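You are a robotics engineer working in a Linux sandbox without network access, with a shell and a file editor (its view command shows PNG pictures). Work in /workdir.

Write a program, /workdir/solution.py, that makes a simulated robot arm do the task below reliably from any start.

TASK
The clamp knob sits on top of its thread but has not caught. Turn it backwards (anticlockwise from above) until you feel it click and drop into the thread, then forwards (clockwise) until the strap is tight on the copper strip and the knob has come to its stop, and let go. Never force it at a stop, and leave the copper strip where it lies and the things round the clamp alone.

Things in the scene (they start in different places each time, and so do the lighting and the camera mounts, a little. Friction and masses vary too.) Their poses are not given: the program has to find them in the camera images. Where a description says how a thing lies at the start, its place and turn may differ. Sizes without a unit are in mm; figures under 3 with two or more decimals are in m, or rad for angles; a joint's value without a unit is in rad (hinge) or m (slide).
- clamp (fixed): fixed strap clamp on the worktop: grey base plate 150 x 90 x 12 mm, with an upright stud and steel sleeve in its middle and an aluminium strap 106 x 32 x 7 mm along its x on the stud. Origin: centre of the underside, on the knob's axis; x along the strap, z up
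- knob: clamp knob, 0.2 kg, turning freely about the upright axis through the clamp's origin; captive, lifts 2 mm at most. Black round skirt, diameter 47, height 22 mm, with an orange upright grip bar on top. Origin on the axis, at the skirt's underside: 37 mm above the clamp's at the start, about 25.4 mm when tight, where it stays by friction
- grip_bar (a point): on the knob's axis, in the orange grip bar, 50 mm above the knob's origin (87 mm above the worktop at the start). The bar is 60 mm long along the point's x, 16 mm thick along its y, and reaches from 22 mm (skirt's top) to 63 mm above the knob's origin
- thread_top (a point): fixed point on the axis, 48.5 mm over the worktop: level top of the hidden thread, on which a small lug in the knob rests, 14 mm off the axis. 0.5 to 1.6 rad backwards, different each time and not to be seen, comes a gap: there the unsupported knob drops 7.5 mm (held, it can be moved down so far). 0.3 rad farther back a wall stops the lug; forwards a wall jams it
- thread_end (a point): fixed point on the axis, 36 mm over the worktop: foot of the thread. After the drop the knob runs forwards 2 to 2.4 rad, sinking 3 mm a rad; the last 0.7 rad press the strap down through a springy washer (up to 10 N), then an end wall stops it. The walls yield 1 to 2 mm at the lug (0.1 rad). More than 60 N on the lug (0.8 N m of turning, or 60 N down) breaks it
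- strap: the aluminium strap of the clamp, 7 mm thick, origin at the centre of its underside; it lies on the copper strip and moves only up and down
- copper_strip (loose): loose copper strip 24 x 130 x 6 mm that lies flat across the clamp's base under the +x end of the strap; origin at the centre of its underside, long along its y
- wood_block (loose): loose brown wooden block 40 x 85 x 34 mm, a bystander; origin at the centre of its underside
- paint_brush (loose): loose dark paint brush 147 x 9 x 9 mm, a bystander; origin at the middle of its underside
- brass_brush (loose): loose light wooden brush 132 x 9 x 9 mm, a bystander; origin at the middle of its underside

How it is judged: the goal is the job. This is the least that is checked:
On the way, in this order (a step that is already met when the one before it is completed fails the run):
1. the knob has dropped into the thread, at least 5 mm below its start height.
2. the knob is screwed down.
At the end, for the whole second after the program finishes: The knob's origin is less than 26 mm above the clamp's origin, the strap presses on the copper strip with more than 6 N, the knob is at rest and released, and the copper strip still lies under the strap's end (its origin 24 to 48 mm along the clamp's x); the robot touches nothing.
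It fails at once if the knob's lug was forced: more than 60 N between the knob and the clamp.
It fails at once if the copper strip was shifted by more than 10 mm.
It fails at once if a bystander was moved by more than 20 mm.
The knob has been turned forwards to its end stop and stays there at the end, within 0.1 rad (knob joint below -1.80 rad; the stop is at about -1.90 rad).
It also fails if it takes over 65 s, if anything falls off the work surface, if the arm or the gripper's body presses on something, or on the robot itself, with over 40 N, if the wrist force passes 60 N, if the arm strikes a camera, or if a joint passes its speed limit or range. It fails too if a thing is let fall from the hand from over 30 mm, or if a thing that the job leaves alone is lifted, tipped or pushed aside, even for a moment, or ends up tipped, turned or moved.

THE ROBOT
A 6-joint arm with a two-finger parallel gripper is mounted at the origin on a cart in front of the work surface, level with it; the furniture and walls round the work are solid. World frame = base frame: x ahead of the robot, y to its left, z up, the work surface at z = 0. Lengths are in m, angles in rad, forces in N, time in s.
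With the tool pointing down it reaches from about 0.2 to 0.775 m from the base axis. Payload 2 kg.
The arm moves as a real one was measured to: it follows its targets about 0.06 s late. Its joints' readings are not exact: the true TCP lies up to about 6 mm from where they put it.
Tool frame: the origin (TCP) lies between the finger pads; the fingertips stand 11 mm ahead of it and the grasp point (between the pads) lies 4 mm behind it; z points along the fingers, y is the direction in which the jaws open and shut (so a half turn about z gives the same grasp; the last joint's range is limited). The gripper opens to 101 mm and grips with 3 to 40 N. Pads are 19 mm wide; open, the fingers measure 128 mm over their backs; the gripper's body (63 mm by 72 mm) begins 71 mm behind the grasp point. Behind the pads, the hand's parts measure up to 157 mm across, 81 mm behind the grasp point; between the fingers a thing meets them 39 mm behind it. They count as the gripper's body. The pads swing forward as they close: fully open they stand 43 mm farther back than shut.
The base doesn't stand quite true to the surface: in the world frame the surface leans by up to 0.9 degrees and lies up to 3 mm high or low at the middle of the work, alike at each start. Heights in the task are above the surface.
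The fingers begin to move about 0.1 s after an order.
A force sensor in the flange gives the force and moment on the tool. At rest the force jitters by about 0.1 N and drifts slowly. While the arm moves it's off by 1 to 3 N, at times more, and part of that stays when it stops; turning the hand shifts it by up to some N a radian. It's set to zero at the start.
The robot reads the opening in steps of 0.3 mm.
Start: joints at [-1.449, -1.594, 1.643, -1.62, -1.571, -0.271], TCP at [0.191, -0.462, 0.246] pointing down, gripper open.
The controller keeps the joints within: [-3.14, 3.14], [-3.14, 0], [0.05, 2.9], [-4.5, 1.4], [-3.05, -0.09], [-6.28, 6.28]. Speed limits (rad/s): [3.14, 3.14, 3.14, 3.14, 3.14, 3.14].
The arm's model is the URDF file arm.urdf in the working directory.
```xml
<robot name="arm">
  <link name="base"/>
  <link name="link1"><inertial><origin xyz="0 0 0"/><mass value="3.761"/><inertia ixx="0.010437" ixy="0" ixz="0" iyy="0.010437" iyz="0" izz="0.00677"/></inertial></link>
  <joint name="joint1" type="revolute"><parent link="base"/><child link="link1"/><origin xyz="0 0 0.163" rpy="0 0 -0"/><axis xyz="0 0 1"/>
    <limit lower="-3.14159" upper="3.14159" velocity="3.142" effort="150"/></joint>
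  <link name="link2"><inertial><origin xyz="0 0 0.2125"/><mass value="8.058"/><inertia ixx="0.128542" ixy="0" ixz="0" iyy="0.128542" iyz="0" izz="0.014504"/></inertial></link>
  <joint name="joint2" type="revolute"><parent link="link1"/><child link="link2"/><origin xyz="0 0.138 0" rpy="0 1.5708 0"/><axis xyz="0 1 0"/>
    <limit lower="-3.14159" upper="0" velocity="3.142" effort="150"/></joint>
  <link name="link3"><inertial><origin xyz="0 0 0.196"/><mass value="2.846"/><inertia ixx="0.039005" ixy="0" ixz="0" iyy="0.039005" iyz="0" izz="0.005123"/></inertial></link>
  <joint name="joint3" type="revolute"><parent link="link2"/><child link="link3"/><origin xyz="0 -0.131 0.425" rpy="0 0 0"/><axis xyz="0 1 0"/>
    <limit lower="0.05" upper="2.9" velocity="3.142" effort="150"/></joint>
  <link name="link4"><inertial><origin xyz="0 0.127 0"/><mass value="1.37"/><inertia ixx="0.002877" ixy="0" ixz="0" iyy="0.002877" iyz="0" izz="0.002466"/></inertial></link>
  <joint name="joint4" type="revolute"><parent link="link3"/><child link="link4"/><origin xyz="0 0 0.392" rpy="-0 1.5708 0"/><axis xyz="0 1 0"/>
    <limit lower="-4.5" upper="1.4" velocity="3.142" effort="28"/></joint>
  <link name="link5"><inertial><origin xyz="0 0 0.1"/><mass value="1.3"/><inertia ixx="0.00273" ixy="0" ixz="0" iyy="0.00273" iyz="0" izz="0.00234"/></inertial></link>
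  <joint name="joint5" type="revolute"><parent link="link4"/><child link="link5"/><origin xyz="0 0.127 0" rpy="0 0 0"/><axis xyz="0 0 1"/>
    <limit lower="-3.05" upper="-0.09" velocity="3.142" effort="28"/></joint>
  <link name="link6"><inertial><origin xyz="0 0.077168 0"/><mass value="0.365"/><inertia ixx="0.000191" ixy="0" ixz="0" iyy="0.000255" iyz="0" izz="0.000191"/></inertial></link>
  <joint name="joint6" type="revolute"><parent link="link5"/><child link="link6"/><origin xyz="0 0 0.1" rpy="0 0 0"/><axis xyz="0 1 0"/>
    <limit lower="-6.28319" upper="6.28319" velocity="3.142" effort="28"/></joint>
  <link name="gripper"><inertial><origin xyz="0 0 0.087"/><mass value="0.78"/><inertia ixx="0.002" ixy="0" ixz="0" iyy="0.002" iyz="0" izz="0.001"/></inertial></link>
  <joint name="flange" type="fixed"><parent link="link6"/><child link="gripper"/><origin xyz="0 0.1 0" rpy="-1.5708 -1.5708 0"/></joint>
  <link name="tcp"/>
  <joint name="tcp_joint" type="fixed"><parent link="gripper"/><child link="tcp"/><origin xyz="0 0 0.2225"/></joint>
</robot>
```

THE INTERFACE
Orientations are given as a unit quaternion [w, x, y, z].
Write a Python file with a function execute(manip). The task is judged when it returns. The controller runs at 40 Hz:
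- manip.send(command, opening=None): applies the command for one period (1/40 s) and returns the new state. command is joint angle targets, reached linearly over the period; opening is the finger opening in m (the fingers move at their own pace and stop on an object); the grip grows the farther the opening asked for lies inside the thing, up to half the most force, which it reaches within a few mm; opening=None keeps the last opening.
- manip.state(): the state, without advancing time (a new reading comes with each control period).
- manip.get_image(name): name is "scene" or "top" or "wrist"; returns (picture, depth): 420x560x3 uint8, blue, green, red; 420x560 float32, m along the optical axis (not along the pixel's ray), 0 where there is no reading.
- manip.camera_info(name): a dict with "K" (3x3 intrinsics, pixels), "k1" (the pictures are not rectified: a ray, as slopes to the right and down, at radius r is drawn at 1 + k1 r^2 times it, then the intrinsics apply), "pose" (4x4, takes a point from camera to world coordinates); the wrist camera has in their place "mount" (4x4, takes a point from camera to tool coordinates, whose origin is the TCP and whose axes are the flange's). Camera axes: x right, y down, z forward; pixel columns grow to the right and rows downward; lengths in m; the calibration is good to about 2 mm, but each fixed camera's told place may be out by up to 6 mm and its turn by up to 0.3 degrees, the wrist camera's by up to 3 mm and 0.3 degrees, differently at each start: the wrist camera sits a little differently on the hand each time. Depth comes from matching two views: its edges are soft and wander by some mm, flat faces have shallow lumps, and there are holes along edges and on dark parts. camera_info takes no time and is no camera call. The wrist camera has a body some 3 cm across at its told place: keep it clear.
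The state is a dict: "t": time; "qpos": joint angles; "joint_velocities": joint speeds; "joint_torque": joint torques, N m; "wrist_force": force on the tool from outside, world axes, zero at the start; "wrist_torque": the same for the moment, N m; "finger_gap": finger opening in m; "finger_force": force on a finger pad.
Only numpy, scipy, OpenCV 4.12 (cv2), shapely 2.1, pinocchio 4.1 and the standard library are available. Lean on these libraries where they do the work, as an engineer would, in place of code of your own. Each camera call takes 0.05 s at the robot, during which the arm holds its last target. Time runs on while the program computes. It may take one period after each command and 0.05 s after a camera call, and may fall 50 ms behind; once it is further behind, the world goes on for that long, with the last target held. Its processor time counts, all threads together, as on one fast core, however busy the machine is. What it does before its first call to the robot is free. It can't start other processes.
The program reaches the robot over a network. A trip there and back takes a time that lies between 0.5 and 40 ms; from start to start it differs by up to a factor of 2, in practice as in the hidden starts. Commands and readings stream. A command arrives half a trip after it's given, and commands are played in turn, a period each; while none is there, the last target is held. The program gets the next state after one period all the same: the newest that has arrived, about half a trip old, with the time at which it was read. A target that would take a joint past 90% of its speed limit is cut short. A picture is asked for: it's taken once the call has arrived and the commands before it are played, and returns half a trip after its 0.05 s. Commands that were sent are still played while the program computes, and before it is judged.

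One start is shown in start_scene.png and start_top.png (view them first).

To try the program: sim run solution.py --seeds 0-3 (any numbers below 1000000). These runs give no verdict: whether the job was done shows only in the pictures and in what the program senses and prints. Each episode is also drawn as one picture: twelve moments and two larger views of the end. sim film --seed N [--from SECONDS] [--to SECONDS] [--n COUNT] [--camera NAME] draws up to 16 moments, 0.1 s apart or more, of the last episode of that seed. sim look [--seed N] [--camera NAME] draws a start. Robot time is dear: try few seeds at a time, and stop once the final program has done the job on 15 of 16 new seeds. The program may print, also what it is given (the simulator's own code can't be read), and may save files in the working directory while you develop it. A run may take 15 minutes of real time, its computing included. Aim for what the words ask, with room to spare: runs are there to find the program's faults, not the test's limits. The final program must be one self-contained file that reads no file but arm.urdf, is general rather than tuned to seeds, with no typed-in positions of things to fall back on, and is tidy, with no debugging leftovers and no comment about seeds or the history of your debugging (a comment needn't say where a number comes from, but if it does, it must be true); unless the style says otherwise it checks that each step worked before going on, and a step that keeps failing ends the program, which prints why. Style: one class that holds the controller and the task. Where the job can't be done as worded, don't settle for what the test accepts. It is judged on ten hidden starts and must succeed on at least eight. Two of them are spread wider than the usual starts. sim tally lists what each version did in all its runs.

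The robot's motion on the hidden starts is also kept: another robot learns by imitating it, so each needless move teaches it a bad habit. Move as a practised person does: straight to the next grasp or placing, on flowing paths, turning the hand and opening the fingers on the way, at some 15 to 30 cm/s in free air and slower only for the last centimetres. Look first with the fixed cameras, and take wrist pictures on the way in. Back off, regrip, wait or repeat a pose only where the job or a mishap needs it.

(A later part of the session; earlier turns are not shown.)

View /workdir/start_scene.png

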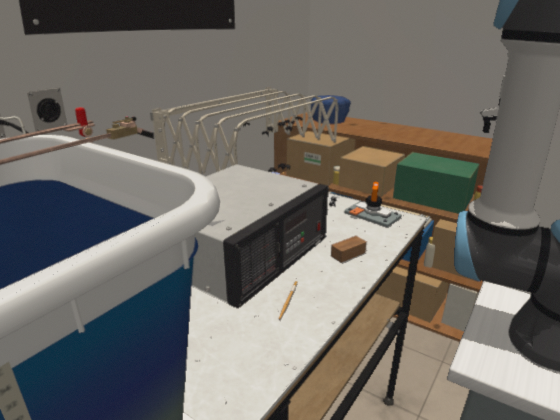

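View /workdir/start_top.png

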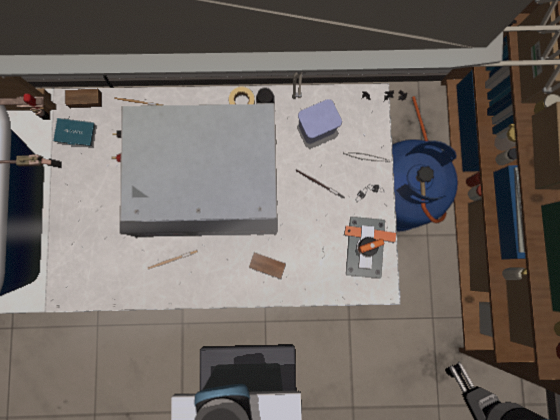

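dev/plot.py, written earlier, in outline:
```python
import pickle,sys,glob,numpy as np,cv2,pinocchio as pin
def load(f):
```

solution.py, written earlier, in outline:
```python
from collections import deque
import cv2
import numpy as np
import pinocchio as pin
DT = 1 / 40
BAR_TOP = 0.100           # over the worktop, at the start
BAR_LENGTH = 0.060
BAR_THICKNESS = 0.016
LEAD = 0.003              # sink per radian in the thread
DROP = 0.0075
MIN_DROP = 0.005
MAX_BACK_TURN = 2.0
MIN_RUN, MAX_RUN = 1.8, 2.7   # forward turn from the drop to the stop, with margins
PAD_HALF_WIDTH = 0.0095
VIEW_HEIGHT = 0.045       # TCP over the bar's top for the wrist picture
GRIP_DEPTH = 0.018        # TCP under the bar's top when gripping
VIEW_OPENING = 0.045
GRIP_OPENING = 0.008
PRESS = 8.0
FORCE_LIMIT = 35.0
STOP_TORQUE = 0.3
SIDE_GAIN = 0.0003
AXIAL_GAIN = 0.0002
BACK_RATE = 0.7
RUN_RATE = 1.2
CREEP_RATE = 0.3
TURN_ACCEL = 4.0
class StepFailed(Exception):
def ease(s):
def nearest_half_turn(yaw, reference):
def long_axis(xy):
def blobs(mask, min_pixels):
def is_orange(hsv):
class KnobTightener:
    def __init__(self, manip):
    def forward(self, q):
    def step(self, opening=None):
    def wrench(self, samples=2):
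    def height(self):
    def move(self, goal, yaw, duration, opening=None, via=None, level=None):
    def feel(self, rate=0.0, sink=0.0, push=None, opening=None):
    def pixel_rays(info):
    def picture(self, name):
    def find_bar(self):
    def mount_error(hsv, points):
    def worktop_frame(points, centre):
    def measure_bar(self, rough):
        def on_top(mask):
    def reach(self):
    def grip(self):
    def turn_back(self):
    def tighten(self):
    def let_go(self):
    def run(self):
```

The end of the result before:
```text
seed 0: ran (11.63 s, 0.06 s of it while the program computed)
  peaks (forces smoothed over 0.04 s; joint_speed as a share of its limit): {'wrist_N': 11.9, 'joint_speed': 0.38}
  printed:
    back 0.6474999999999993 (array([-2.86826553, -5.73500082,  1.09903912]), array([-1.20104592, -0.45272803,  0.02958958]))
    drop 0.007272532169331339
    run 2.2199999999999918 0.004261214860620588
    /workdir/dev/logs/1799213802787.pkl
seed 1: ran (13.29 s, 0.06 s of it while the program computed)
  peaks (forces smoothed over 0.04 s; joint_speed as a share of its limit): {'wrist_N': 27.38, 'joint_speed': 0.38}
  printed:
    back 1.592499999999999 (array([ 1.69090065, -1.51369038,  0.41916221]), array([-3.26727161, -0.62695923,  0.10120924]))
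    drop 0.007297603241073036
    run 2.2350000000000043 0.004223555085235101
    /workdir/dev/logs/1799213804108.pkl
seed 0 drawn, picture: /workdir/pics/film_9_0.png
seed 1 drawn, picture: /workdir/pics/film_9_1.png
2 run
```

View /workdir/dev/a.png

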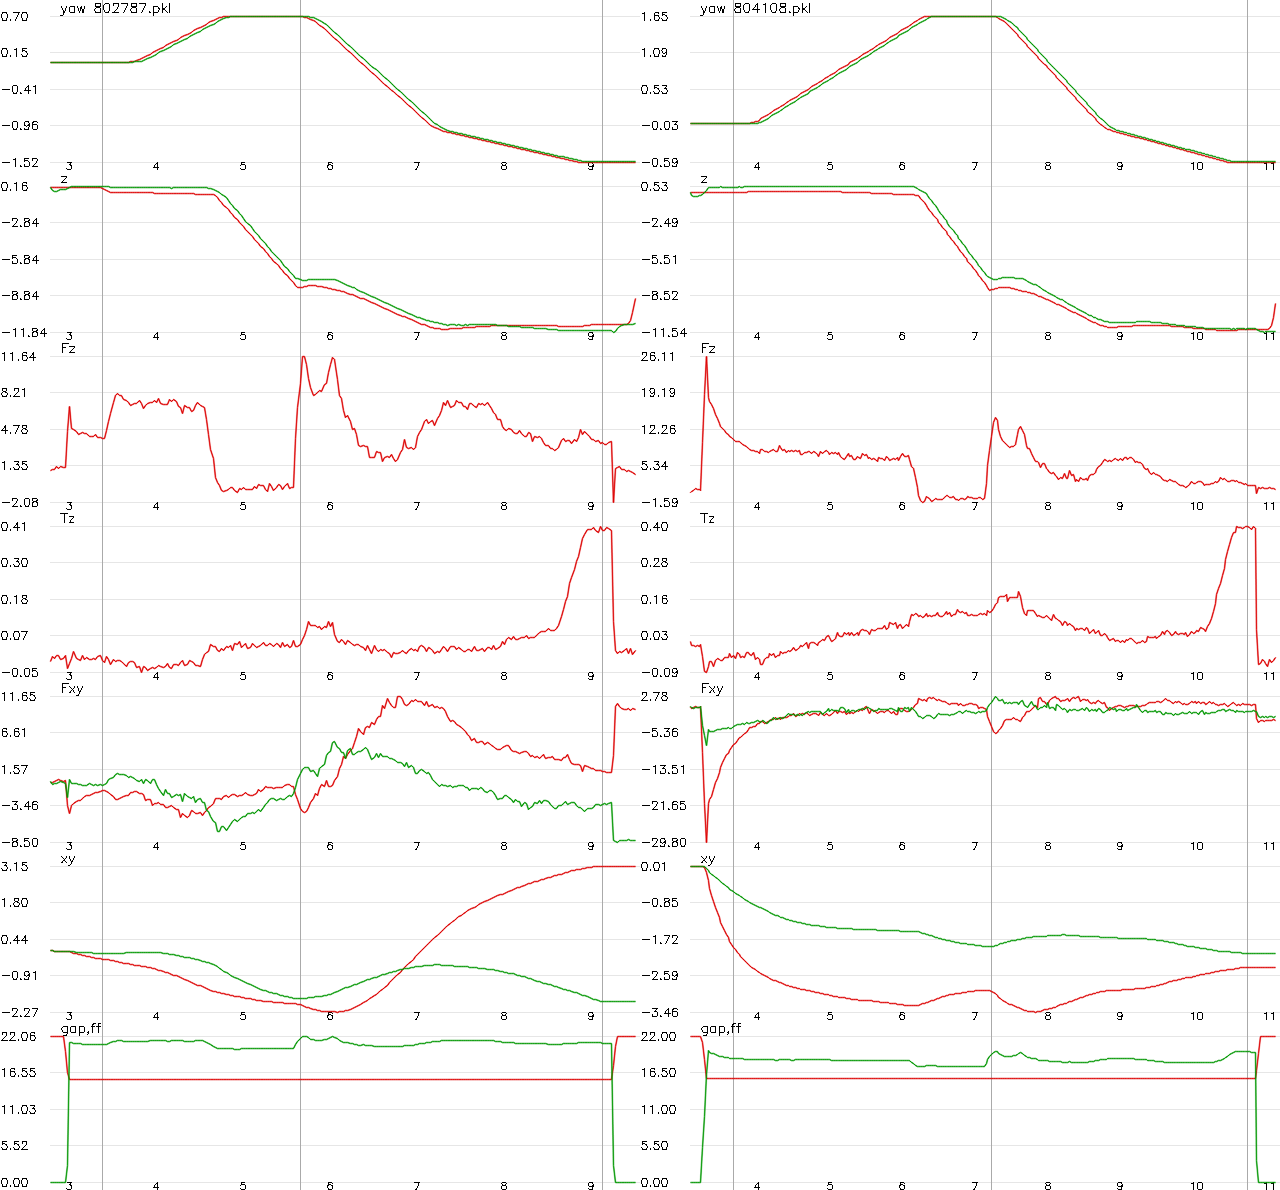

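```bash
cd /workdir; cat > dev/an.py <<'E'
import sys;sys.path[:0]=['.','dev']
from plot import *
import solution as S
np.set_printoptions(precision=2,suppress=True,linewidth=220)
ims=[]
for f in sorted(glob.glob('dev/logs/*.pkl'))[-int(sys.argv[1]):]:
    R,ph,pics=load(f);a=ph.index('grip')
    row=[]
    for n,(im,dep),ci,s in pics:
        if n!='wrist':continue
        P=S.KnobTightener.pixel_rays(ci)*np.where(dep>0,dep,np.nan)[...,None].astype('f4')
        hsv=cv2.cvtColor(im,cv2.COLOR_BGR2HSV)
        print('t',s['t'],'gap',s['finger_gap'],'v',s['joint_velocities'],'mount',S.KnobTightener.mount_error(hsv,cv2.transform(P,ci['mount'][:3]))*1e3)
        row.append(im)
    ims.append(np.hstack(row))
    print(R[a-36:a-26,:9]);print(R[a-3:a+22])
cv2.imwrite('dev/b.png',np.vstack(ims))
E
python3 dev/an.py 2
```

View /workdir/dev/b.png

View /workdir/pics/film_9_1.png

```text
t 2.1 gap 0.045066 v [-0.  0. -0. -0. -0. -0.] mount [-1.75  0.66  0.  ]
t 10.325 gap 0.045066 v [ 0. -0.  0.  0. -0. -0.] mount [-1.77  0.45  0.  ]
[[   1.85  483.85 -311.54  146.36   -0.93  482.63 -312.04  148.77   -0.94]
 [   1.88  484.07 -311.42  145.88   -0.93  483.1  -311.81  147.81   -0.94]
 [   1.9   484.23 -311.34  145.52   -0.93  483.46 -311.6   146.99   -0.93]
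 [   1.93  484.34 -311.29  145.27   -0.93  483.75 -311.45  146.34   -0.93]
 [   1.95  484.4  -311.25  145.12   -0.93  483.99 -311.36  145.86   -0.93]
 [   1.98  484.44 -311.23  145.04   -0.93  484.17 -311.29  145.5    -0.93]
 [   2.    484.45 -311.23  145.     -0.93  484.28 -311.22  145.21   -0.93]
 [   2.02  484.46 -311.23  145.     -0.93  484.37 -311.2   145.07   -0.93]
 [   2.12  484.45 -311.23  144.98   -0.93  484.44 -311.2   144.95   -0.93]
 [   2.15  484.43 -311.26  144.82   -0.93  484.46 -311.21  145.     -0.93]]
[[   2.75  480.11 -315.07   92.36   -0.92  479.93 -314.91   94.69   -0.93   -2.46    0.55   -0.93   -0.03    0.07    0.01   27.97    0.  ]
 [   2.77  480.11 -315.06   92.22   -0.92  479.95 -314.95   93.55   -0.92   -2.3     0.49   -1.11   -0.02    0.08    0.02   27.97    0.  ]
 [   2.8   480.11 -315.06   92.2    -0.92  479.96 -314.99   92.78   -0.92   -2.21    0.19   -0.73   -0.03    0.08    0.01   27.97    0.  ]
 [   2.83  480.11 -315.06   92.2    -0.92  479.94 -314.96   92.27   -0.92   -0.31   -0.17    0.86   -0.01    0.     -0.02   27.97    0.  ]
 [   2.85  480.11 -315.07   92.2    -0.92  479.98 -314.98   92.06   -0.92   -0.34   -0.52    0.98    0.02   -0.01   -0.     27.97    0.  ]
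 [   2.88  480.1  -315.07   92.2    -0.92  480.   -314.98   92.01   -0.92   -0.21   -0.39    0.94    0.      0.01   -0.01   27.97    0.  ]
 [   2.9   480.1  -315.07   92.2    -0.92  480.03 -315.01   92.02   -0.92    0.03   -0.42    1.23    0.01   -0.01    0.     27.97    0.  ]
 [   2.92  480.1  -315.07   92.2    -0.92  480.06 -315.04   92.09   -0.92    0.14   -0.32    1.11    0.01   -0.02    0.     27.97    0.  ]
 [   2.95  480.1  -315.08   92.2    -0.92  480.07 -315.05   92.11   -0.92   -0.03   -0.19    1.21    0.     -0.     -0.01   25.9     0.  ]
 [   2.98  480.1  -315.08   92.2    -0.92  480.1  -315.04   92.14   -0.92   -0.15   -0.31    1.2     0.02   -0.02   -0.01   23.05    0.  ]
 [   3.    480.1  -315.08   92.2    -0.92  480.09 -315.07   92.17   -0.92   -0.02   -0.47    1.16    0.01   -0.01    0.     19.68    0.  ]
 [   3.02  480.1  -315.08   92.2    -0.92  480.09 -315.09   92.19   -0.92   -3.41   -2.34    4.5    -0.78    1.26   -0.04   16.58    2.46]
 [   3.05  480.09 -315.09   92.2    -0.92  479.84 -315.42   92.34   -0.92   -4.51    0.11    6.91    0.13    1.52   -0.02   15.54   21.15]
 [   3.08  480.06 -315.1    92.2    -0.92  479.82 -315.37   92.38   -0.92   -3.42   -0.44    4.84   -0.18    1.25   -0.01   15.54   21.01]
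 [   3.1   480.03 -315.1    92.2    -0.92  479.82 -315.38   92.4    -0.92   -3.18   -0.39    4.77   -0.24    1.22    0.01   15.54   20.94]
 [   3.12  480.   -315.11   92.2    -0.92  479.8  -315.38   92.41   -0.92   -2.94   -0.37    4.58   -0.21    1.16   -0.01   15.54   20.92]
 [   3.15  479.98 -315.11   92.2    -0.92  479.8  -315.41   92.41   -0.92   -2.74   -0.58    4.3    -0.21    1.09   -0.01   15.54   20.9 ]
 [   3.17  479.96 -315.11   92.2    -0.92  479.8  -315.41   92.41   -0.92   -2.72   -0.58    4.34   -0.22    1.03   -0.01   15.54   20.88]
 [   3.2   479.94 -315.12   92.2    -0.92  479.78 -315.41   92.41   -0.92   -2.55   -0.69    4.43   -0.24    0.97    0.     15.54   20.85]
 [   3.23  479.92 -315.12   92.2    -0.92  479.76 -315.42   92.41   -0.92   -2.2    -0.73    4.32   -0.23    0.93   -0.01   15.54   20.83]
 [   3.25  479.9  -315.13   92.2    -0.92  479.76 -315.4    92.4    -0.92   -2.09   -0.69    4.34   -0.24    0.86   -0.01   15.54   20.81]
 [   3.27  479.89 -315.13   92.2    -0.92  479.75 -315.39   92.39   -0.92   -2.05   -0.48    4.08   -0.23    0.84   -0.01   15.54   20.8 ]
 [   3.3   479.87 -315.14   92.2    -0.92  479.76 -315.39   92.42   -0.92   -1.88   -0.58    4.09   -0.22    0.79   -0.01   15.54   20.79]
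 [   3.33  479.86 -315.14   92.2    -0.92  479.73 -315.41   92.41   -0.92   -1.77   -0.66    4.11   -0.22    0.74   -0.01   15.54   20.79]
 [   3.35  479.84 -315.15   92.2    -0.92  479.74 -315.38   92.42   -0.92   -1.7    -0.61    4.29   -0.22    0.72   -0.01   15.54   20.78]]
t 2.4167 gap 0.045066 v [-0.  0.  0. -0. -0. -0.] mount [-1.15 -1.68  0.  ]
t 11.975 gap 0.045066 v [-0.  0. -0. -0. -0. -0.] mount [-1.17 -1.05  0.  ]
[[   2.15  513.25 -207.72  145.9    -0.94  512.23 -208.39  147.74   -0.94]
 [   2.17  513.4  -207.6   145.58   -0.94  512.59 -208.13  147.06   -0.94]
 [   2.2   513.52 -207.51  145.34   -0.94  512.87 -207.92  146.48   -0.94]
 [   2.23  513.6  -207.45  145.18   -0.94  513.11 -207.75  146.01   -0.94]
 [   2.25  513.64 -207.41  145.08   -0.94  513.28 -207.59  145.64   -0.94]
 [   2.27  513.67 -207.39  145.02   -0.94  513.42 -207.48  145.39   -0.94]
 [   2.3   513.68 -207.38  145.     -0.94  513.52 -207.43  145.2    -0.94]
 [   2.33  513.68 -207.38  145.     -0.94  513.59 -207.39  145.06   -0.94]
 [   2.44  513.69 -207.39  144.98   -0.94  513.69 -207.36  145.     -0.93]
 [   2.47  513.72 -207.44  144.82   -0.94  513.68 -207.35  144.99   -0.94]]
[[   3.07  518.75 -216.16   93.07   -0.93  518.54 -216.02   95.89   -0.93    0.8     1.18   -0.51   -0.03   -0.02    0.03   27.97    0.  ]
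 [   3.09  518.75 -216.15   92.92   -0.93  518.54 -216.06   94.57   -0.93    0.96    1.41   -1.4    -0.01   -0.03    0.04   27.97    0.  ]
 [   3.12  518.74 -216.15   92.9    -0.93  518.6  -216.08   93.71   -0.93    1.74    1.14   -0.51   -0.02   -0.04    0.04   27.97    0.  ]
 [   3.14  518.75 -216.15   92.9    -0.93  518.57 -216.09   93.09   -0.93    0.21    0.36    0.28    0.01    0.02    0.01   27.97    0.  ]
 [   3.17  518.75 -216.15   92.9    -0.93  518.6  -216.08   92.8    -0.93    0.08    0.15    0.45    0.      0.01   -0.     27.97    0.  ]
 [   3.19  518.75 -216.15   92.9    -0.93  518.62 -216.1    92.72   -0.93    0.27    0.09    0.53    0.      0.01   -0.     27.97    0.  ]
 [   3.22  518.75 -216.15   92.9    -0.93  518.66 -216.12   92.73   -0.93    0.34    0.27    0.92    0.01   -0.01   -0.     27.97    0.  ]
 [   3.24  518.75 -216.15   92.9    -0.93  518.68 -216.12   92.75   -0.93    0.18    0.32    0.88   -0.      0.01   -0.     27.97    0.  ]
 [   3.27  518.76 -216.14   92.9    -0.93  518.72 -216.15   92.8    -0.93    0.25    0.19    0.75    0.01    0.     -0.     26.94    0.  ]
 [   3.29  518.76 -216.14   92.9    -0.93  518.72 -216.13   92.82   -0.93    0.46    0.38    0.67    0.      0.      0.     24.09    0.  ]
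 [   3.32  518.76 -216.14   92.9    -0.93  518.65 -216.24   92.89   -0.93   -9.86   -3.7     9.76   -1.44    3.27   -0.04   20.98    5.17]
 [   3.34  518.72 -216.15   92.9    -0.93  518.06 -216.83   93.06   -0.93  -21.31   -6.12   18.8    -2.03    6.81   -0.09   18.39    9.8 ]
 [   3.37  518.61 -216.19   92.9    -0.93  517.41 -217.39   93.28   -0.93  -29.8    -8.37   26.11   -2.62    9.38   -0.09   15.54   16.16]
 [   3.39  518.42 -216.24   92.9    -0.93  517.16 -217.62   93.46   -0.93  -21.28   -4.75   18.22   -1.65    6.89   -0.07   15.54   19.8 ]
 [   3.42  518.22 -216.29   92.9    -0.93  517.14 -217.6    93.47   -0.93  -20.42   -5.09   17.49   -1.83    6.71   -0.05   15.54   19.49]
 [   3.44  518.07 -216.33   92.9    -0.93  517.08 -217.63   93.48   -0.93  -19.54   -5.16   16.91   -1.74    6.35   -0.05   15.54   19.41]
 [   3.47  517.92 -216.37   92.9    -0.93  517.01 -217.64   93.48   -0.93  -17.99   -5.03   16.1    -1.69    5.88   -0.07   15.54   19.29]
 [   3.49  517.78 -216.41   92.9    -0.93  516.95 -217.65   93.5    -0.93  -16.57   -5.     14.94   -1.67    5.44   -0.05   15.54   19.18]
 [   3.52  517.65 -216.44   92.9    -0.93  516.89 -217.66   93.49   -0.93  -15.52   -4.74   14.27   -1.64    5.04   -0.05   15.54   19.07]
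 [   3.54  517.53 -216.48   92.9    -0.93  516.85 -217.68   93.51   -0.93  -14.3    -4.73   13.29   -1.64    4.69   -0.05   15.54   18.98]
 [   3.57  517.42 -216.52   92.9    -0.93  516.8  -217.69   93.54   -0.93  -13.23   -4.69   12.8    -1.63    4.37   -0.05   15.54   18.91]
 [   3.59  517.31 -216.55   92.9    -0.93  516.75 -217.69   93.53   -0.93  -12.12   -4.47   12.36   -1.6     4.07   -0.05   15.54   18.84]
 [   3.62  517.22 -216.59   92.9    -0.93  516.71 -217.69   93.52   -0.93  -11.18   -4.48   11.92   -1.58    3.79   -0.04   15.54   18.78]
 [   3.64  517.13 -216.62   92.9    -0.93  516.67 -217.73   93.53   -0.93  -10.32   -4.47   11.49   -1.55    3.55   -0.04   15.54   18.74]
 [   3.67  517.05 -216.65   92.9    -0.93  516.62 -217.73   93.51   -0.93   -9.96   -4.33   11.22   -1.54    3.32   -0.04   15.54   18.7 ]]
```

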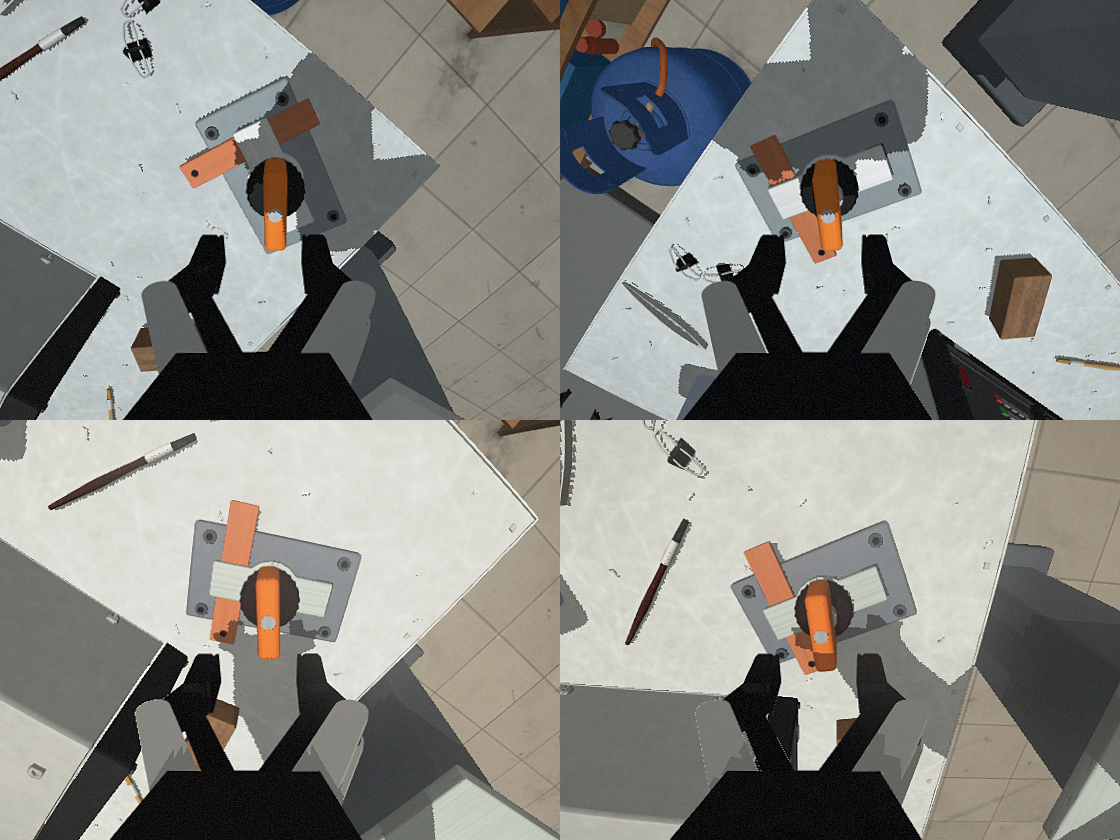

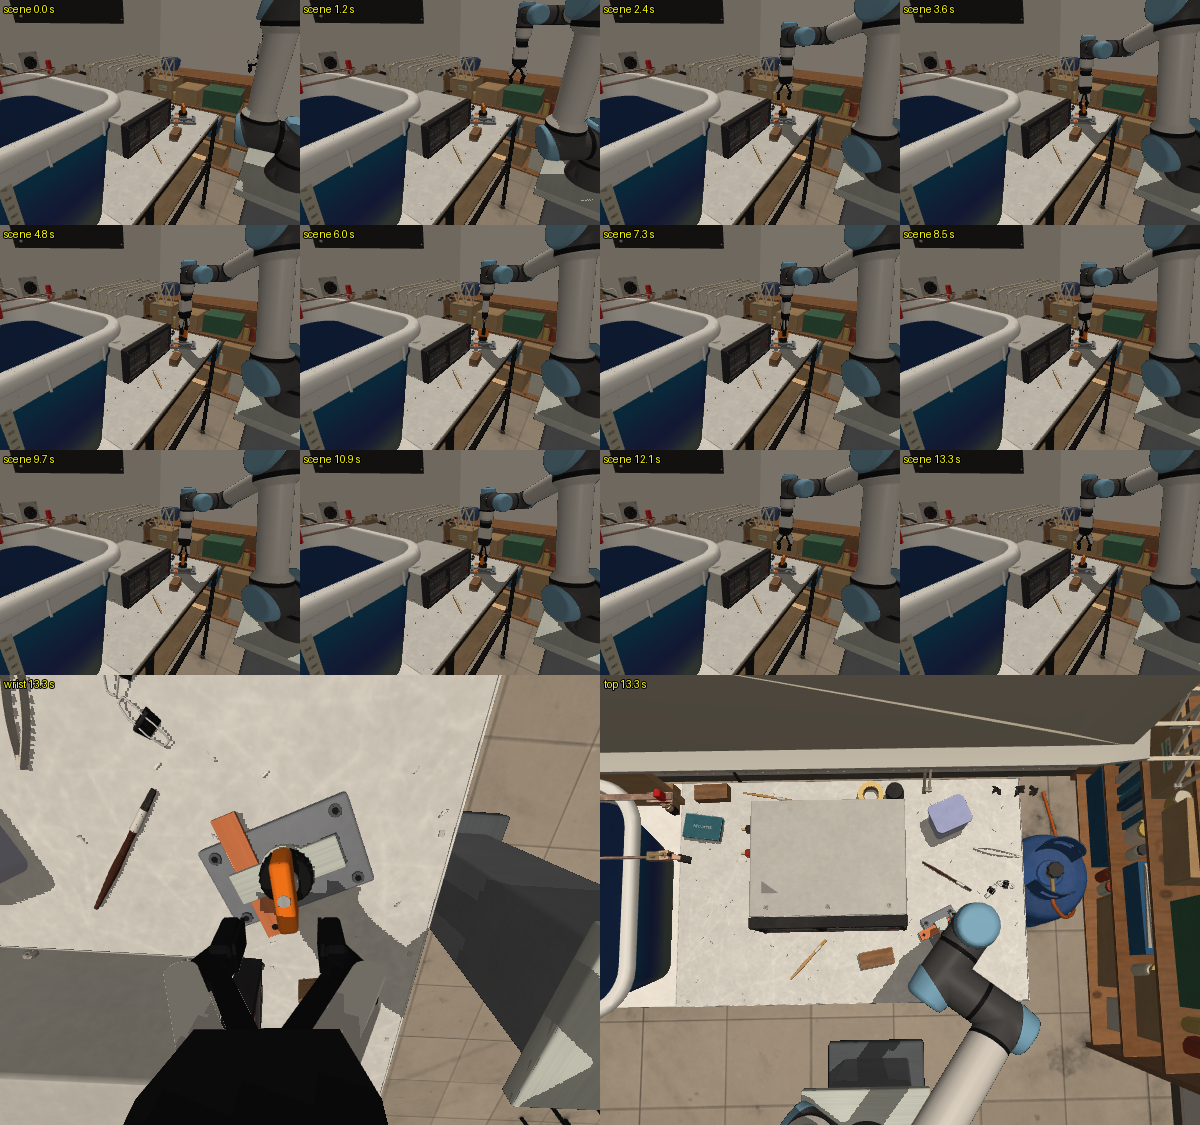

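```bash
cd /workdir; cat > dev/an2.py <<'E'
import sys;sys.path[:0]=['.','dev']
from plot import *
import solution as S
np.set_printoptions(precision=2,suppress=True,linewidth=220)
ims=[]
def fk(q):
    pin.framesForwardKinematics(m,D,q);return D.oMf[F].copy()
for f in sorted(glob.glob('dev/logs/*.pkl'))[-int(sys.argv[1]):]:
    log,pics=pickle.load(open(f,'rb'));ph=[l[0] for l in log];a=ph.index('grip')
    W=[p for p in pics if p[0]=='wrist'];row=[]
    for n,(im,dep),ci,s in W:
        class M:
            def camera_info(s_,n):return ci
            def state(s_):return s
            def get_image(s_,n):return im,dep
        k=S.KnobTightener(M());T=fk(s['qpos'])
        r=k.measure_bar(np.r_[T.translation[:2],.095]);c,h,L=r[:3]
        print('centre',c*1e3,'in tool',T.actInv(c)*1e3,'heading-yaw %.3f'%(S.nearest_half_turn(h,k.yaw)-k.yaw),'n',L[:,2]*1e3)
        hsv,P=k.picture('wrist');P=cv2.transform(P,ci['mount'][:3])
        x,y,z=np.moveaxis(P,-1,0)
        tips = (hsv[..., 2] < 70) & (np.abs(z + 0.001) < 0.011) & (np.abs(x) < 0.018) & (np.abs(y) < 0.04)
        print('  tips',[ (np.percentile(y[tips&sd],[5,50,95])*1e3) for sd in (y<0,y>0)])
        o=im.copy();o[tips]=o[tips]+np.array([0,70,0],'u1')
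        row.append(cv2.resize(o[150:310,180:350],None,fx=4,fy=4,interpolation=0))
    ims.append(np.hstack(row))
    G=fk(log[a+4][1]['qpos']);print('grip',G.translation*1e3,'settled',G.actInv(fk(log[a+40][1]['qpos']).translation)*1e3)
cv2.imwrite('dev/b.png',np.vstack(ims))
E
python3 dev/an2.py 2
```

View /workdir/dev/b.png

```text
centre [ 480.48 -316.67  103.79] in tool [ 2.04  6.44 41.15] heading-yaw 0.007 n [  3.5  -14.99 999.88]
  tips [array([-34.8 , -25.99, -22.67]), array([22.44, 27.31, 35.25])]
centre [ 482.35 -317.72   91.95] in tool [ 0.54  1.29 42.63] heading-yaw 0.095 n [  1.52  -3.69 999.99]
  tips [array([-34.62, -25.65, -22.73]), array([22.43, 26.55, 35.44])]
grip [ 480.37 -316.37   85.67] settled [ 0.06  0.54 -0.2 ]
centre [ 519.38 -217.67  104.8 ] in tool [11.69  1.53 40.17] heading-yaw 0.006 n [  5.87 -14.08 999.88]
  tips [array([-36.72, -28.32, -25.72]), array([19.72, 24.97, 31.51])]
centre [ 520.5  -219.22   92.85] in tool [-0.16 -3.58 42.61] heading-yaw 0.107 n [  3.15  -8.54 999.96]
  tips [array([-36.5 , -27.5 , -25.47]), array([19.81, 25.4 , 32.41])]
grip [ 519.21 -217.39   86.65] settled [-0.04  3.02 -0.8 ]
```

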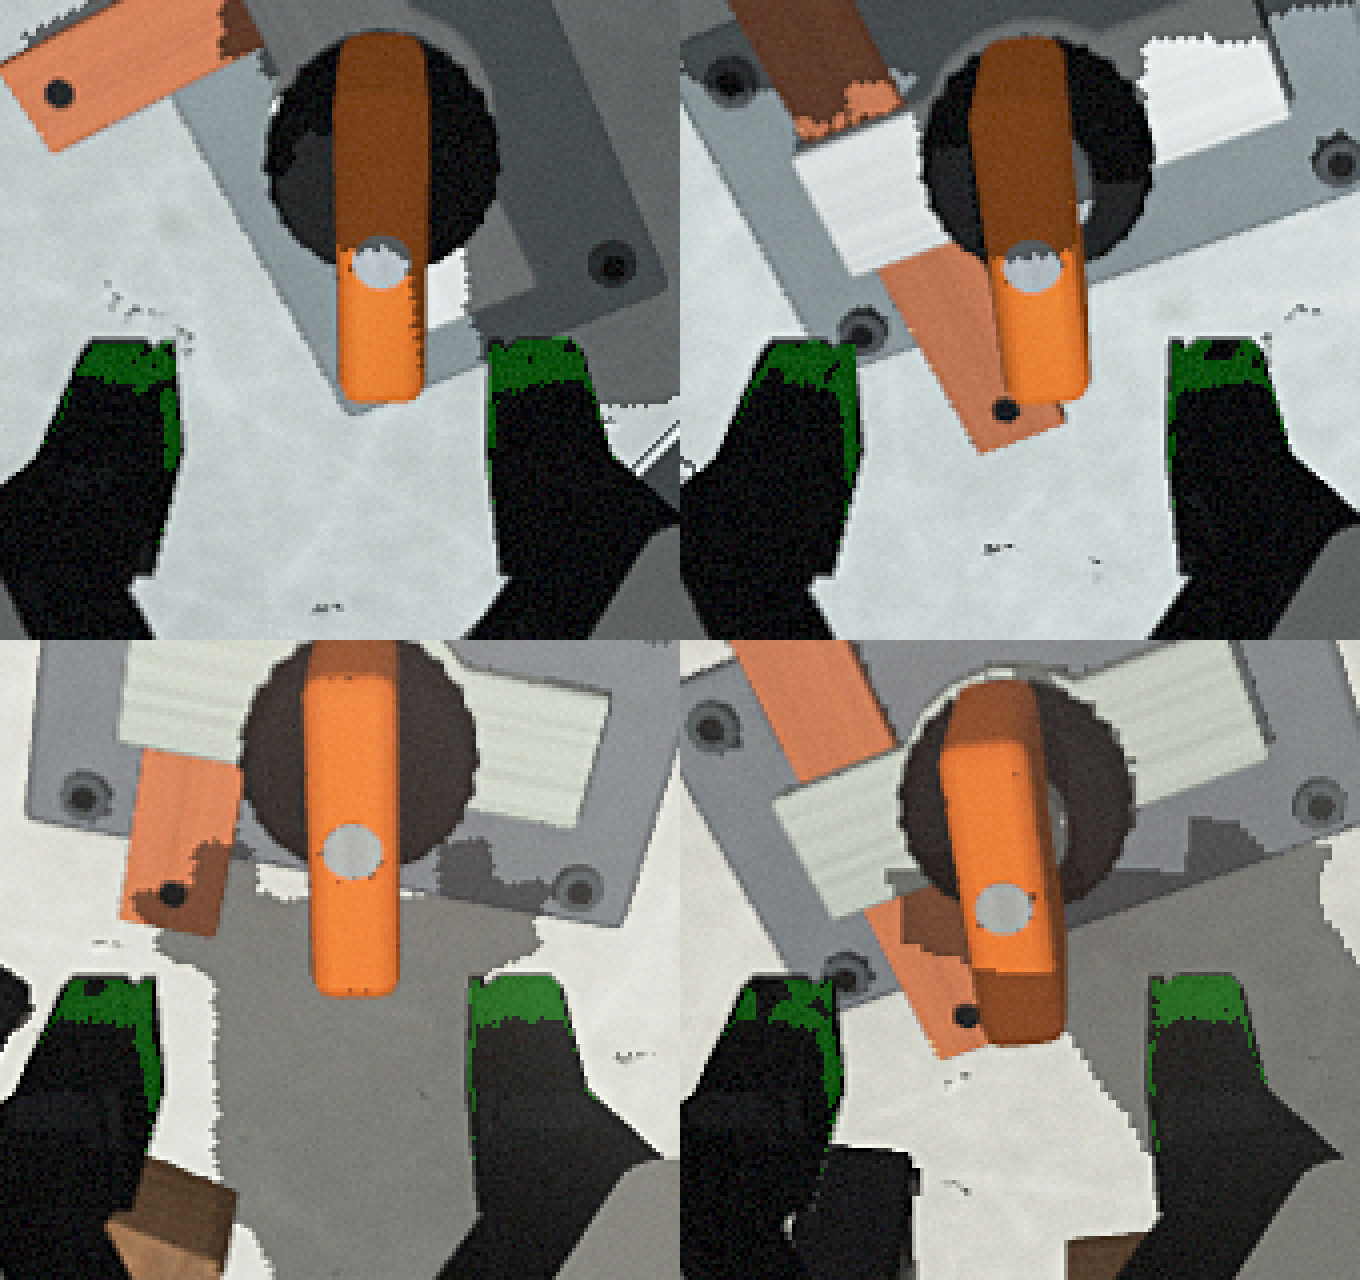

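```bash
cd /workdir; cat > dev/an3.py <<'E'
import sys;sys.path[:0]=['.','dev']
from plot import *
np.set_printoptions(precision=2,suppress=True,linewidth=220)
for f in sorted(glob.glob('dev/logs/*.pkl'))[-int(sys.argv[1]):]:
    R,ph,pics=load(f);a=ph.index('grip');b=ph.index('let_go')
    # t yaw z Fx Fy Fz | Fx,Fy from moment | Tz
    o=np.c_[R[:,0],R[:,8]-R[a,8],R[:,7]-R[a,7],R[:,9:12],-R[:,13]/.2225,R[:,12]/.2225,R[:,14],R[:,16]]
    print(o[a:b-28:8]);print(o[b-28:b+14:2])
E
python3 dev/an3.py 2
```

```text
[[  2.83   0.     0.    -0.31  -0.17   0.86  -0.    -0.03  -0.02   0.  ]
 [  3.02   0.    -0.08  -3.41  -2.34   4.5   -5.65  -3.5   -0.04   2.46]
 [  3.23  -0.     0.14  -2.2   -0.73   4.32  -4.18  -1.04  -0.01  20.83]
 [  3.42  -0.     0.15  -1.41  -0.66   3.92  -2.86  -0.98  -0.01  20.76]
 [  3.62   0.     0.02  -2.44   0.85   7.95  -4.18   0.97  -0.01  21.32]
 [  3.83   0.     0.01  -1.56   0.03   7.15  -2.77   0.16  -0.04  21.27]
 [  4.03   0.1   -0.    -3.18   0.08   7.42  -3.33  -0.58  -0.04  21.32]
 [  4.22   0.24  -0.01  -3.51  -2.32   7.38  -3.1   -1.72  -0.04  21.31]
 [  4.42   0.38   0.03  -4.8   -2.41   6.83  -2.41  -2.3   -0.01  21.3 ]
 [  4.62   0.52   0.02  -4.17  -4.21   5.66  -0.81  -3.13   0.01  21.14]
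 [  4.83   0.66  -0.62  -2.2   -6.3   -1.11   3.43  -5.85   0.02  20.15]
 [  5.03   0.7   -2.3   -2.07  -5.06  -0.93   4.41  -3.77   0.03  20.1 ]
 [  5.22   0.7   -3.94  -1.31  -3.98  -0.47   5.22  -1.81   0.03  20.13]
 [  5.42   0.7   -5.59  -0.98  -2.78  -0.72   5.86  -0.26   0.04  20.12]
 [  5.62   0.7   -7.22  -0.83  -1.75  -0.72   6.2    0.73   0.05  20.12]
 [  5.83   0.68  -7.51  -3.11   1.29   8.69   2.47   5.74   0.1   21.6 ]
 [  6.03   0.54  -7.56  -0.89   3.81  10.13   4.47   7.28   0.11  21.68]
 [  6.22   0.3   -7.93   3.07   3.09   5.9    8.63   6.84   0.04  21.07]
 [  6.42   0.06  -8.57   6.36   4.22   3.23  10.85   6.22   0.03  20.71]
 [  6.62  -0.18  -9.23   8.87   3.7    2.6   11.33   5.38   0.02  20.53]
 [  6.83  -0.42  -9.92  11.52   2.46   1.88  10.66   4.47   0.01  20.49]
 [  7.03  -0.66 -10.55  11.12   0.91   3.06   8.46   3.86   0.02  20.75]
 [  7.22  -0.9  -10.98  10.51   0.16   5.58   5.45   3.72   0.02  21.17]
 [  7.42  -1.05 -11.23   8.12  -0.7    6.83   1.66   3.68   0.03  21.41]
 [  7.62  -1.11 -11.26   6.29  -0.94   6.6   -1.77   3.85   0.02  21.45]
 [  7.83  -1.17 -11.24   4.98  -1.51   6.99  -4.03   3.84   0.01  21.44]
 [  8.03  -1.23 -11.28   4.54  -2.46   5.04  -4.74   3.14   0.05  21.15]
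 [  8.22  -1.29 -11.41   3.68  -2.96   4.64  -5.65   3.07   0.06  20.97]
 [  8.43  -1.35 -11.51   3.31  -3.21   3.96  -6.7    3.65   0.07  20.91]]
[[  8.47  -1.37 -11.55   3.29  -3.24   3.87  -6.85   3.83   0.08  20.89]
 [  8.53  -1.38 -11.59   3.05  -2.8    3.22  -7.13   3.95   0.08  20.86]
 [  8.57  -1.4  -11.62   3.1   -3.28   2.96  -7.26   4.07   0.08  20.83]
 [  8.62  -1.41 -11.65   2.91  -3.91   2.77  -7.47   4.08   0.08  20.81]
 [  8.68  -1.43 -11.68   2.94  -3.5    3.04  -7.65   4.21   0.1   20.82]
 [  8.72  -1.44 -11.7    3.18  -3.16   3.9   -7.96   4.4    0.15  20.86]
 [  8.78  -1.46 -11.7    3.52  -3.3    3.73  -8.19   4.52   0.19  20.91]
 [  8.82  -1.47 -11.69   2.38  -3.06   3.4   -8.53   4.64   0.25  20.94]
 [  8.88  -1.49 -11.7    2.19  -3.42   3.6   -8.74   4.64   0.3   20.99]
 [  8.93  -1.5  -11.73   2.04  -3.68   4.72  -8.91   4.58   0.34  21.05]
 [  8.97  -1.52 -11.73   2.1   -4.36   4.53  -9.04   4.62   0.39  21.1 ]
 [  9.03  -1.52 -11.7    1.73  -3.83   4.08  -9.34   4.86   0.4   21.08]
 [  9.07  -1.52 -11.7    1.58  -3.67   3.76  -9.49   5.08   0.41  21.03]
 [  9.12  -1.52 -11.7    1.35  -3.32   3.71  -9.68   5.35   0.39  21.02]
 [  9.18  -1.52 -11.69   1.19  -3.32   3.49  -9.89   5.54   0.4   21.  ]
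 [  9.22  -1.52 -11.69   1.09  -3.33   3.28 -10.07   5.73   0.41  20.99]
 [  9.28  -1.52 -11.68   1.13  -3.01   3.6  -10.04   5.7    0.4   21.  ]
 [  9.32  -1.52 -11.76  10.14  -8.38   1.09   1.69  -1.3    0.02   0.  ]
 [  9.38  -1.52 -11.35  10.17  -8.23   1.22   1.64  -1.24   0.02   0.  ]
 [  9.43  -1.52 -11.26   9.77  -8.26   0.95   1.55  -1.17   0.02   0.  ]
 [  9.47  -1.52 -11.26   9.88  -8.21   0.91   1.47  -1.17   0.01   0.  ]]
[[  3.14   0.     0.     0.21   0.36   0.28  -0.07   0.03   0.01   0.  ]
 [  3.34  -0.    -0.03 -21.31  -6.12  18.8  -30.61  -9.13  -0.09   9.8 ]
 [  3.54  -0.     0.42 -14.3   -4.73  13.29 -21.1   -7.35  -0.05  18.98]
 [  3.74  -0.     0.44  -8.03  -4.07  10.35 -12.36  -6.56  -0.03  18.62]
 [  3.94  -0.     0.49  -4.79  -3.35   8.6   -7.53  -5.5   -0.02  18.45]
 [  4.14   0.03   0.46  -2.98  -2.59   8.32  -5.14  -4.69  -0.06  18.4 ]
 [  4.34   0.17   0.48  -2.52  -2.2    8.01  -4.75  -4.33  -0.04  18.38]
 [  4.54   0.31   0.48  -1.5   -1.33   8.13  -4.61  -4.35  -0.02  18.38]
 [  4.74   0.45   0.49  -0.81  -0.86   7.82  -4.43  -4.83   0.01  18.42]
 [  4.94   0.59   0.49  -0.94  -0.75   8.08  -4.5   -5.6    0.01  18.45]
 [  5.14   0.73   0.49  -0.46  -0.49   7.77  -4.01  -6.59   0.02  18.35]
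 [  5.34   0.87   0.49  -1.1   -0.83   7.02  -3.7   -7.69   0.03  18.33]
 [  5.54   1.01   0.5    0.19  -0.23   7.33  -3.23  -8.72   0.05  18.32]
 [  5.74   1.15   0.5   -0.83   0.     6.86  -2.64  -9.93   0.06  18.28]
 [  5.94   1.29   0.49  -0.78  -0.33   6.58  -1.95 -11.07   0.07  18.27]
 [  6.14   1.43   0.53  -0.59   0.18   7.16  -1.32 -11.84   0.06  18.34]
 [  6.34   1.57   0.09   1.82  -2.21  -1.59   3.96 -15.67   0.09  17.43]
 [  6.54   1.64  -1.31   1.87  -1.44  -1.02   3.46 -15.37   0.11  17.48]
 [  6.74   1.64  -2.99   1.1   -1.39  -0.65   2.61 -14.76   0.1   17.45]
 [  6.94   1.64  -4.64   0.99  -0.57  -0.83   2.02 -14.35   0.11  17.44]
 [  7.14   1.64  -6.23   0.29  -0.84  -0.68   1.66 -14.06   0.11  17.45]
 [  7.34   1.64  -7.19  -5.55   2.67  14.44  -6.77  -8.7    0.14  19.74]
 [  7.54   1.56  -7.06  -2.5    1.24   8.81  -2.37 -10.41   0.16  18.91]
 [  7.74   1.34  -7.2   -1.63   0.69  11.21  -2.88  -8.64   0.11  19.07]
 [  7.94   1.1   -7.81   2.14  -0.19   5.98   0.26  -8.92   0.1   18.32]
 [  8.14   0.86  -8.52   2.47   0.25   4.09   0.84  -7.22   0.1   18.11]
 [  8.34   0.62  -9.19   2.27  -0.92   2.93   0.83  -5.32   0.07  18.05]
 [  8.54   0.38  -9.85   1.92  -0.1    2.74   1.13  -3.46   0.06  18.05]
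 [  8.74   0.14 -10.39   1.55  -0.64   4.51   1.02  -1.26   0.04  18.3 ]
 [  8.94  -0.06 -10.76  -0.03  -0.01   6.1    0.88   0.52   0.02  18.58]
 [  9.14  -0.14 -10.73   0.48  -0.11   6.92   1.47   0.79   0.02  18.55]
 [  9.34  -0.2  -10.67   0.34  -0.44   5.91   2.16   0.86   0.01  18.49]
 [  9.54  -0.26 -10.75   1.4   -0.47   3.64   3.8    0.32   0.03  18.2 ]
 [  9.74  -0.32 -10.89   1.74  -1.23   2.7    4.72   0.13   0.04  18.01]
 [  9.94  -0.38 -11.04   1.03  -1.12   1.42   4.57   0.64   0.04  17.99]]
[[ 10.12  -0.44 -11.14   1.04  -0.95   2.06   4.62   1.04   0.05  17.99]
 [ 10.17  -0.45 -11.18   1.04  -0.72   2.37   4.62   1.06   0.06  17.98]
 [ 10.22  -0.47 -11.21   1.33  -1.34   1.51   4.72   1.19   0.05  17.96]
 [ 10.27  -0.48 -11.24   1.2   -1.16   1.66   4.86   1.19   0.06  17.95]
 [ 10.32  -0.5  -11.25   1.15  -1.01   1.97   4.88   1.35   0.09  18.04]
 [ 10.37  -0.51 -11.28   0.98  -0.81   2.23   4.91   1.5    0.14  18.11]
 [ 10.42  -0.53 -11.27   0.7   -0.41   2.23   4.81   1.67   0.19  18.25]
 [ 10.47  -0.54 -11.29   0.97  -0.33   2.65   4.83   1.68   0.24  18.45]
 [ 10.52  -0.56 -11.28   0.98  -0.66   2.74   4.95   1.81   0.29  18.77]
 [ 10.57  -0.57 -11.28   0.64  -0.29   2.28   5.06   1.72   0.34  19.18]
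 [ 10.62  -0.58 -11.29   1.33  -0.48   2.41   5.22   1.69   0.38  19.59]
 [ 10.67  -0.59 -11.28   0.76  -0.52   2.47   5.29   1.56   0.4   19.67]
 [ 10.72  -0.59 -11.27   0.7   -0.7    2.03   5.19   1.58   0.4   19.66]
 [ 10.77  -0.59 -11.28   0.97  -0.84   1.76   5.35   1.6    0.4   19.63]
 [ 10.82  -0.59 -11.26   0.91  -0.59   1.63   5.32   1.64   0.4   19.6 ]
 [ 10.87  -0.59 -11.25   0.74  -0.62   1.45   5.26   1.61   0.39  19.59]
 [ 10.92  -0.59 -11.28   0.88  -0.63   1.51   5.22   1.63   0.39  19.59]
 [ 10.97  -0.59 -11.44  -3.06  -1.82   1.17  -0.34  -0.03  -0.06   0.  ]
 [ 11.02  -0.59 -11.53  -2.76  -1.86   1.08  -0.2   -0.06  -0.05   0.  ]
 [ 11.07  -0.59 -11.53  -2.69  -1.83   1.06  -0.17  -0.01  -0.06   0.  ]
 [ 11.12  -0.59 -11.52  -2.71  -1.86   1.07  -0.1   -0.01  -0.05   0.  ]]
```

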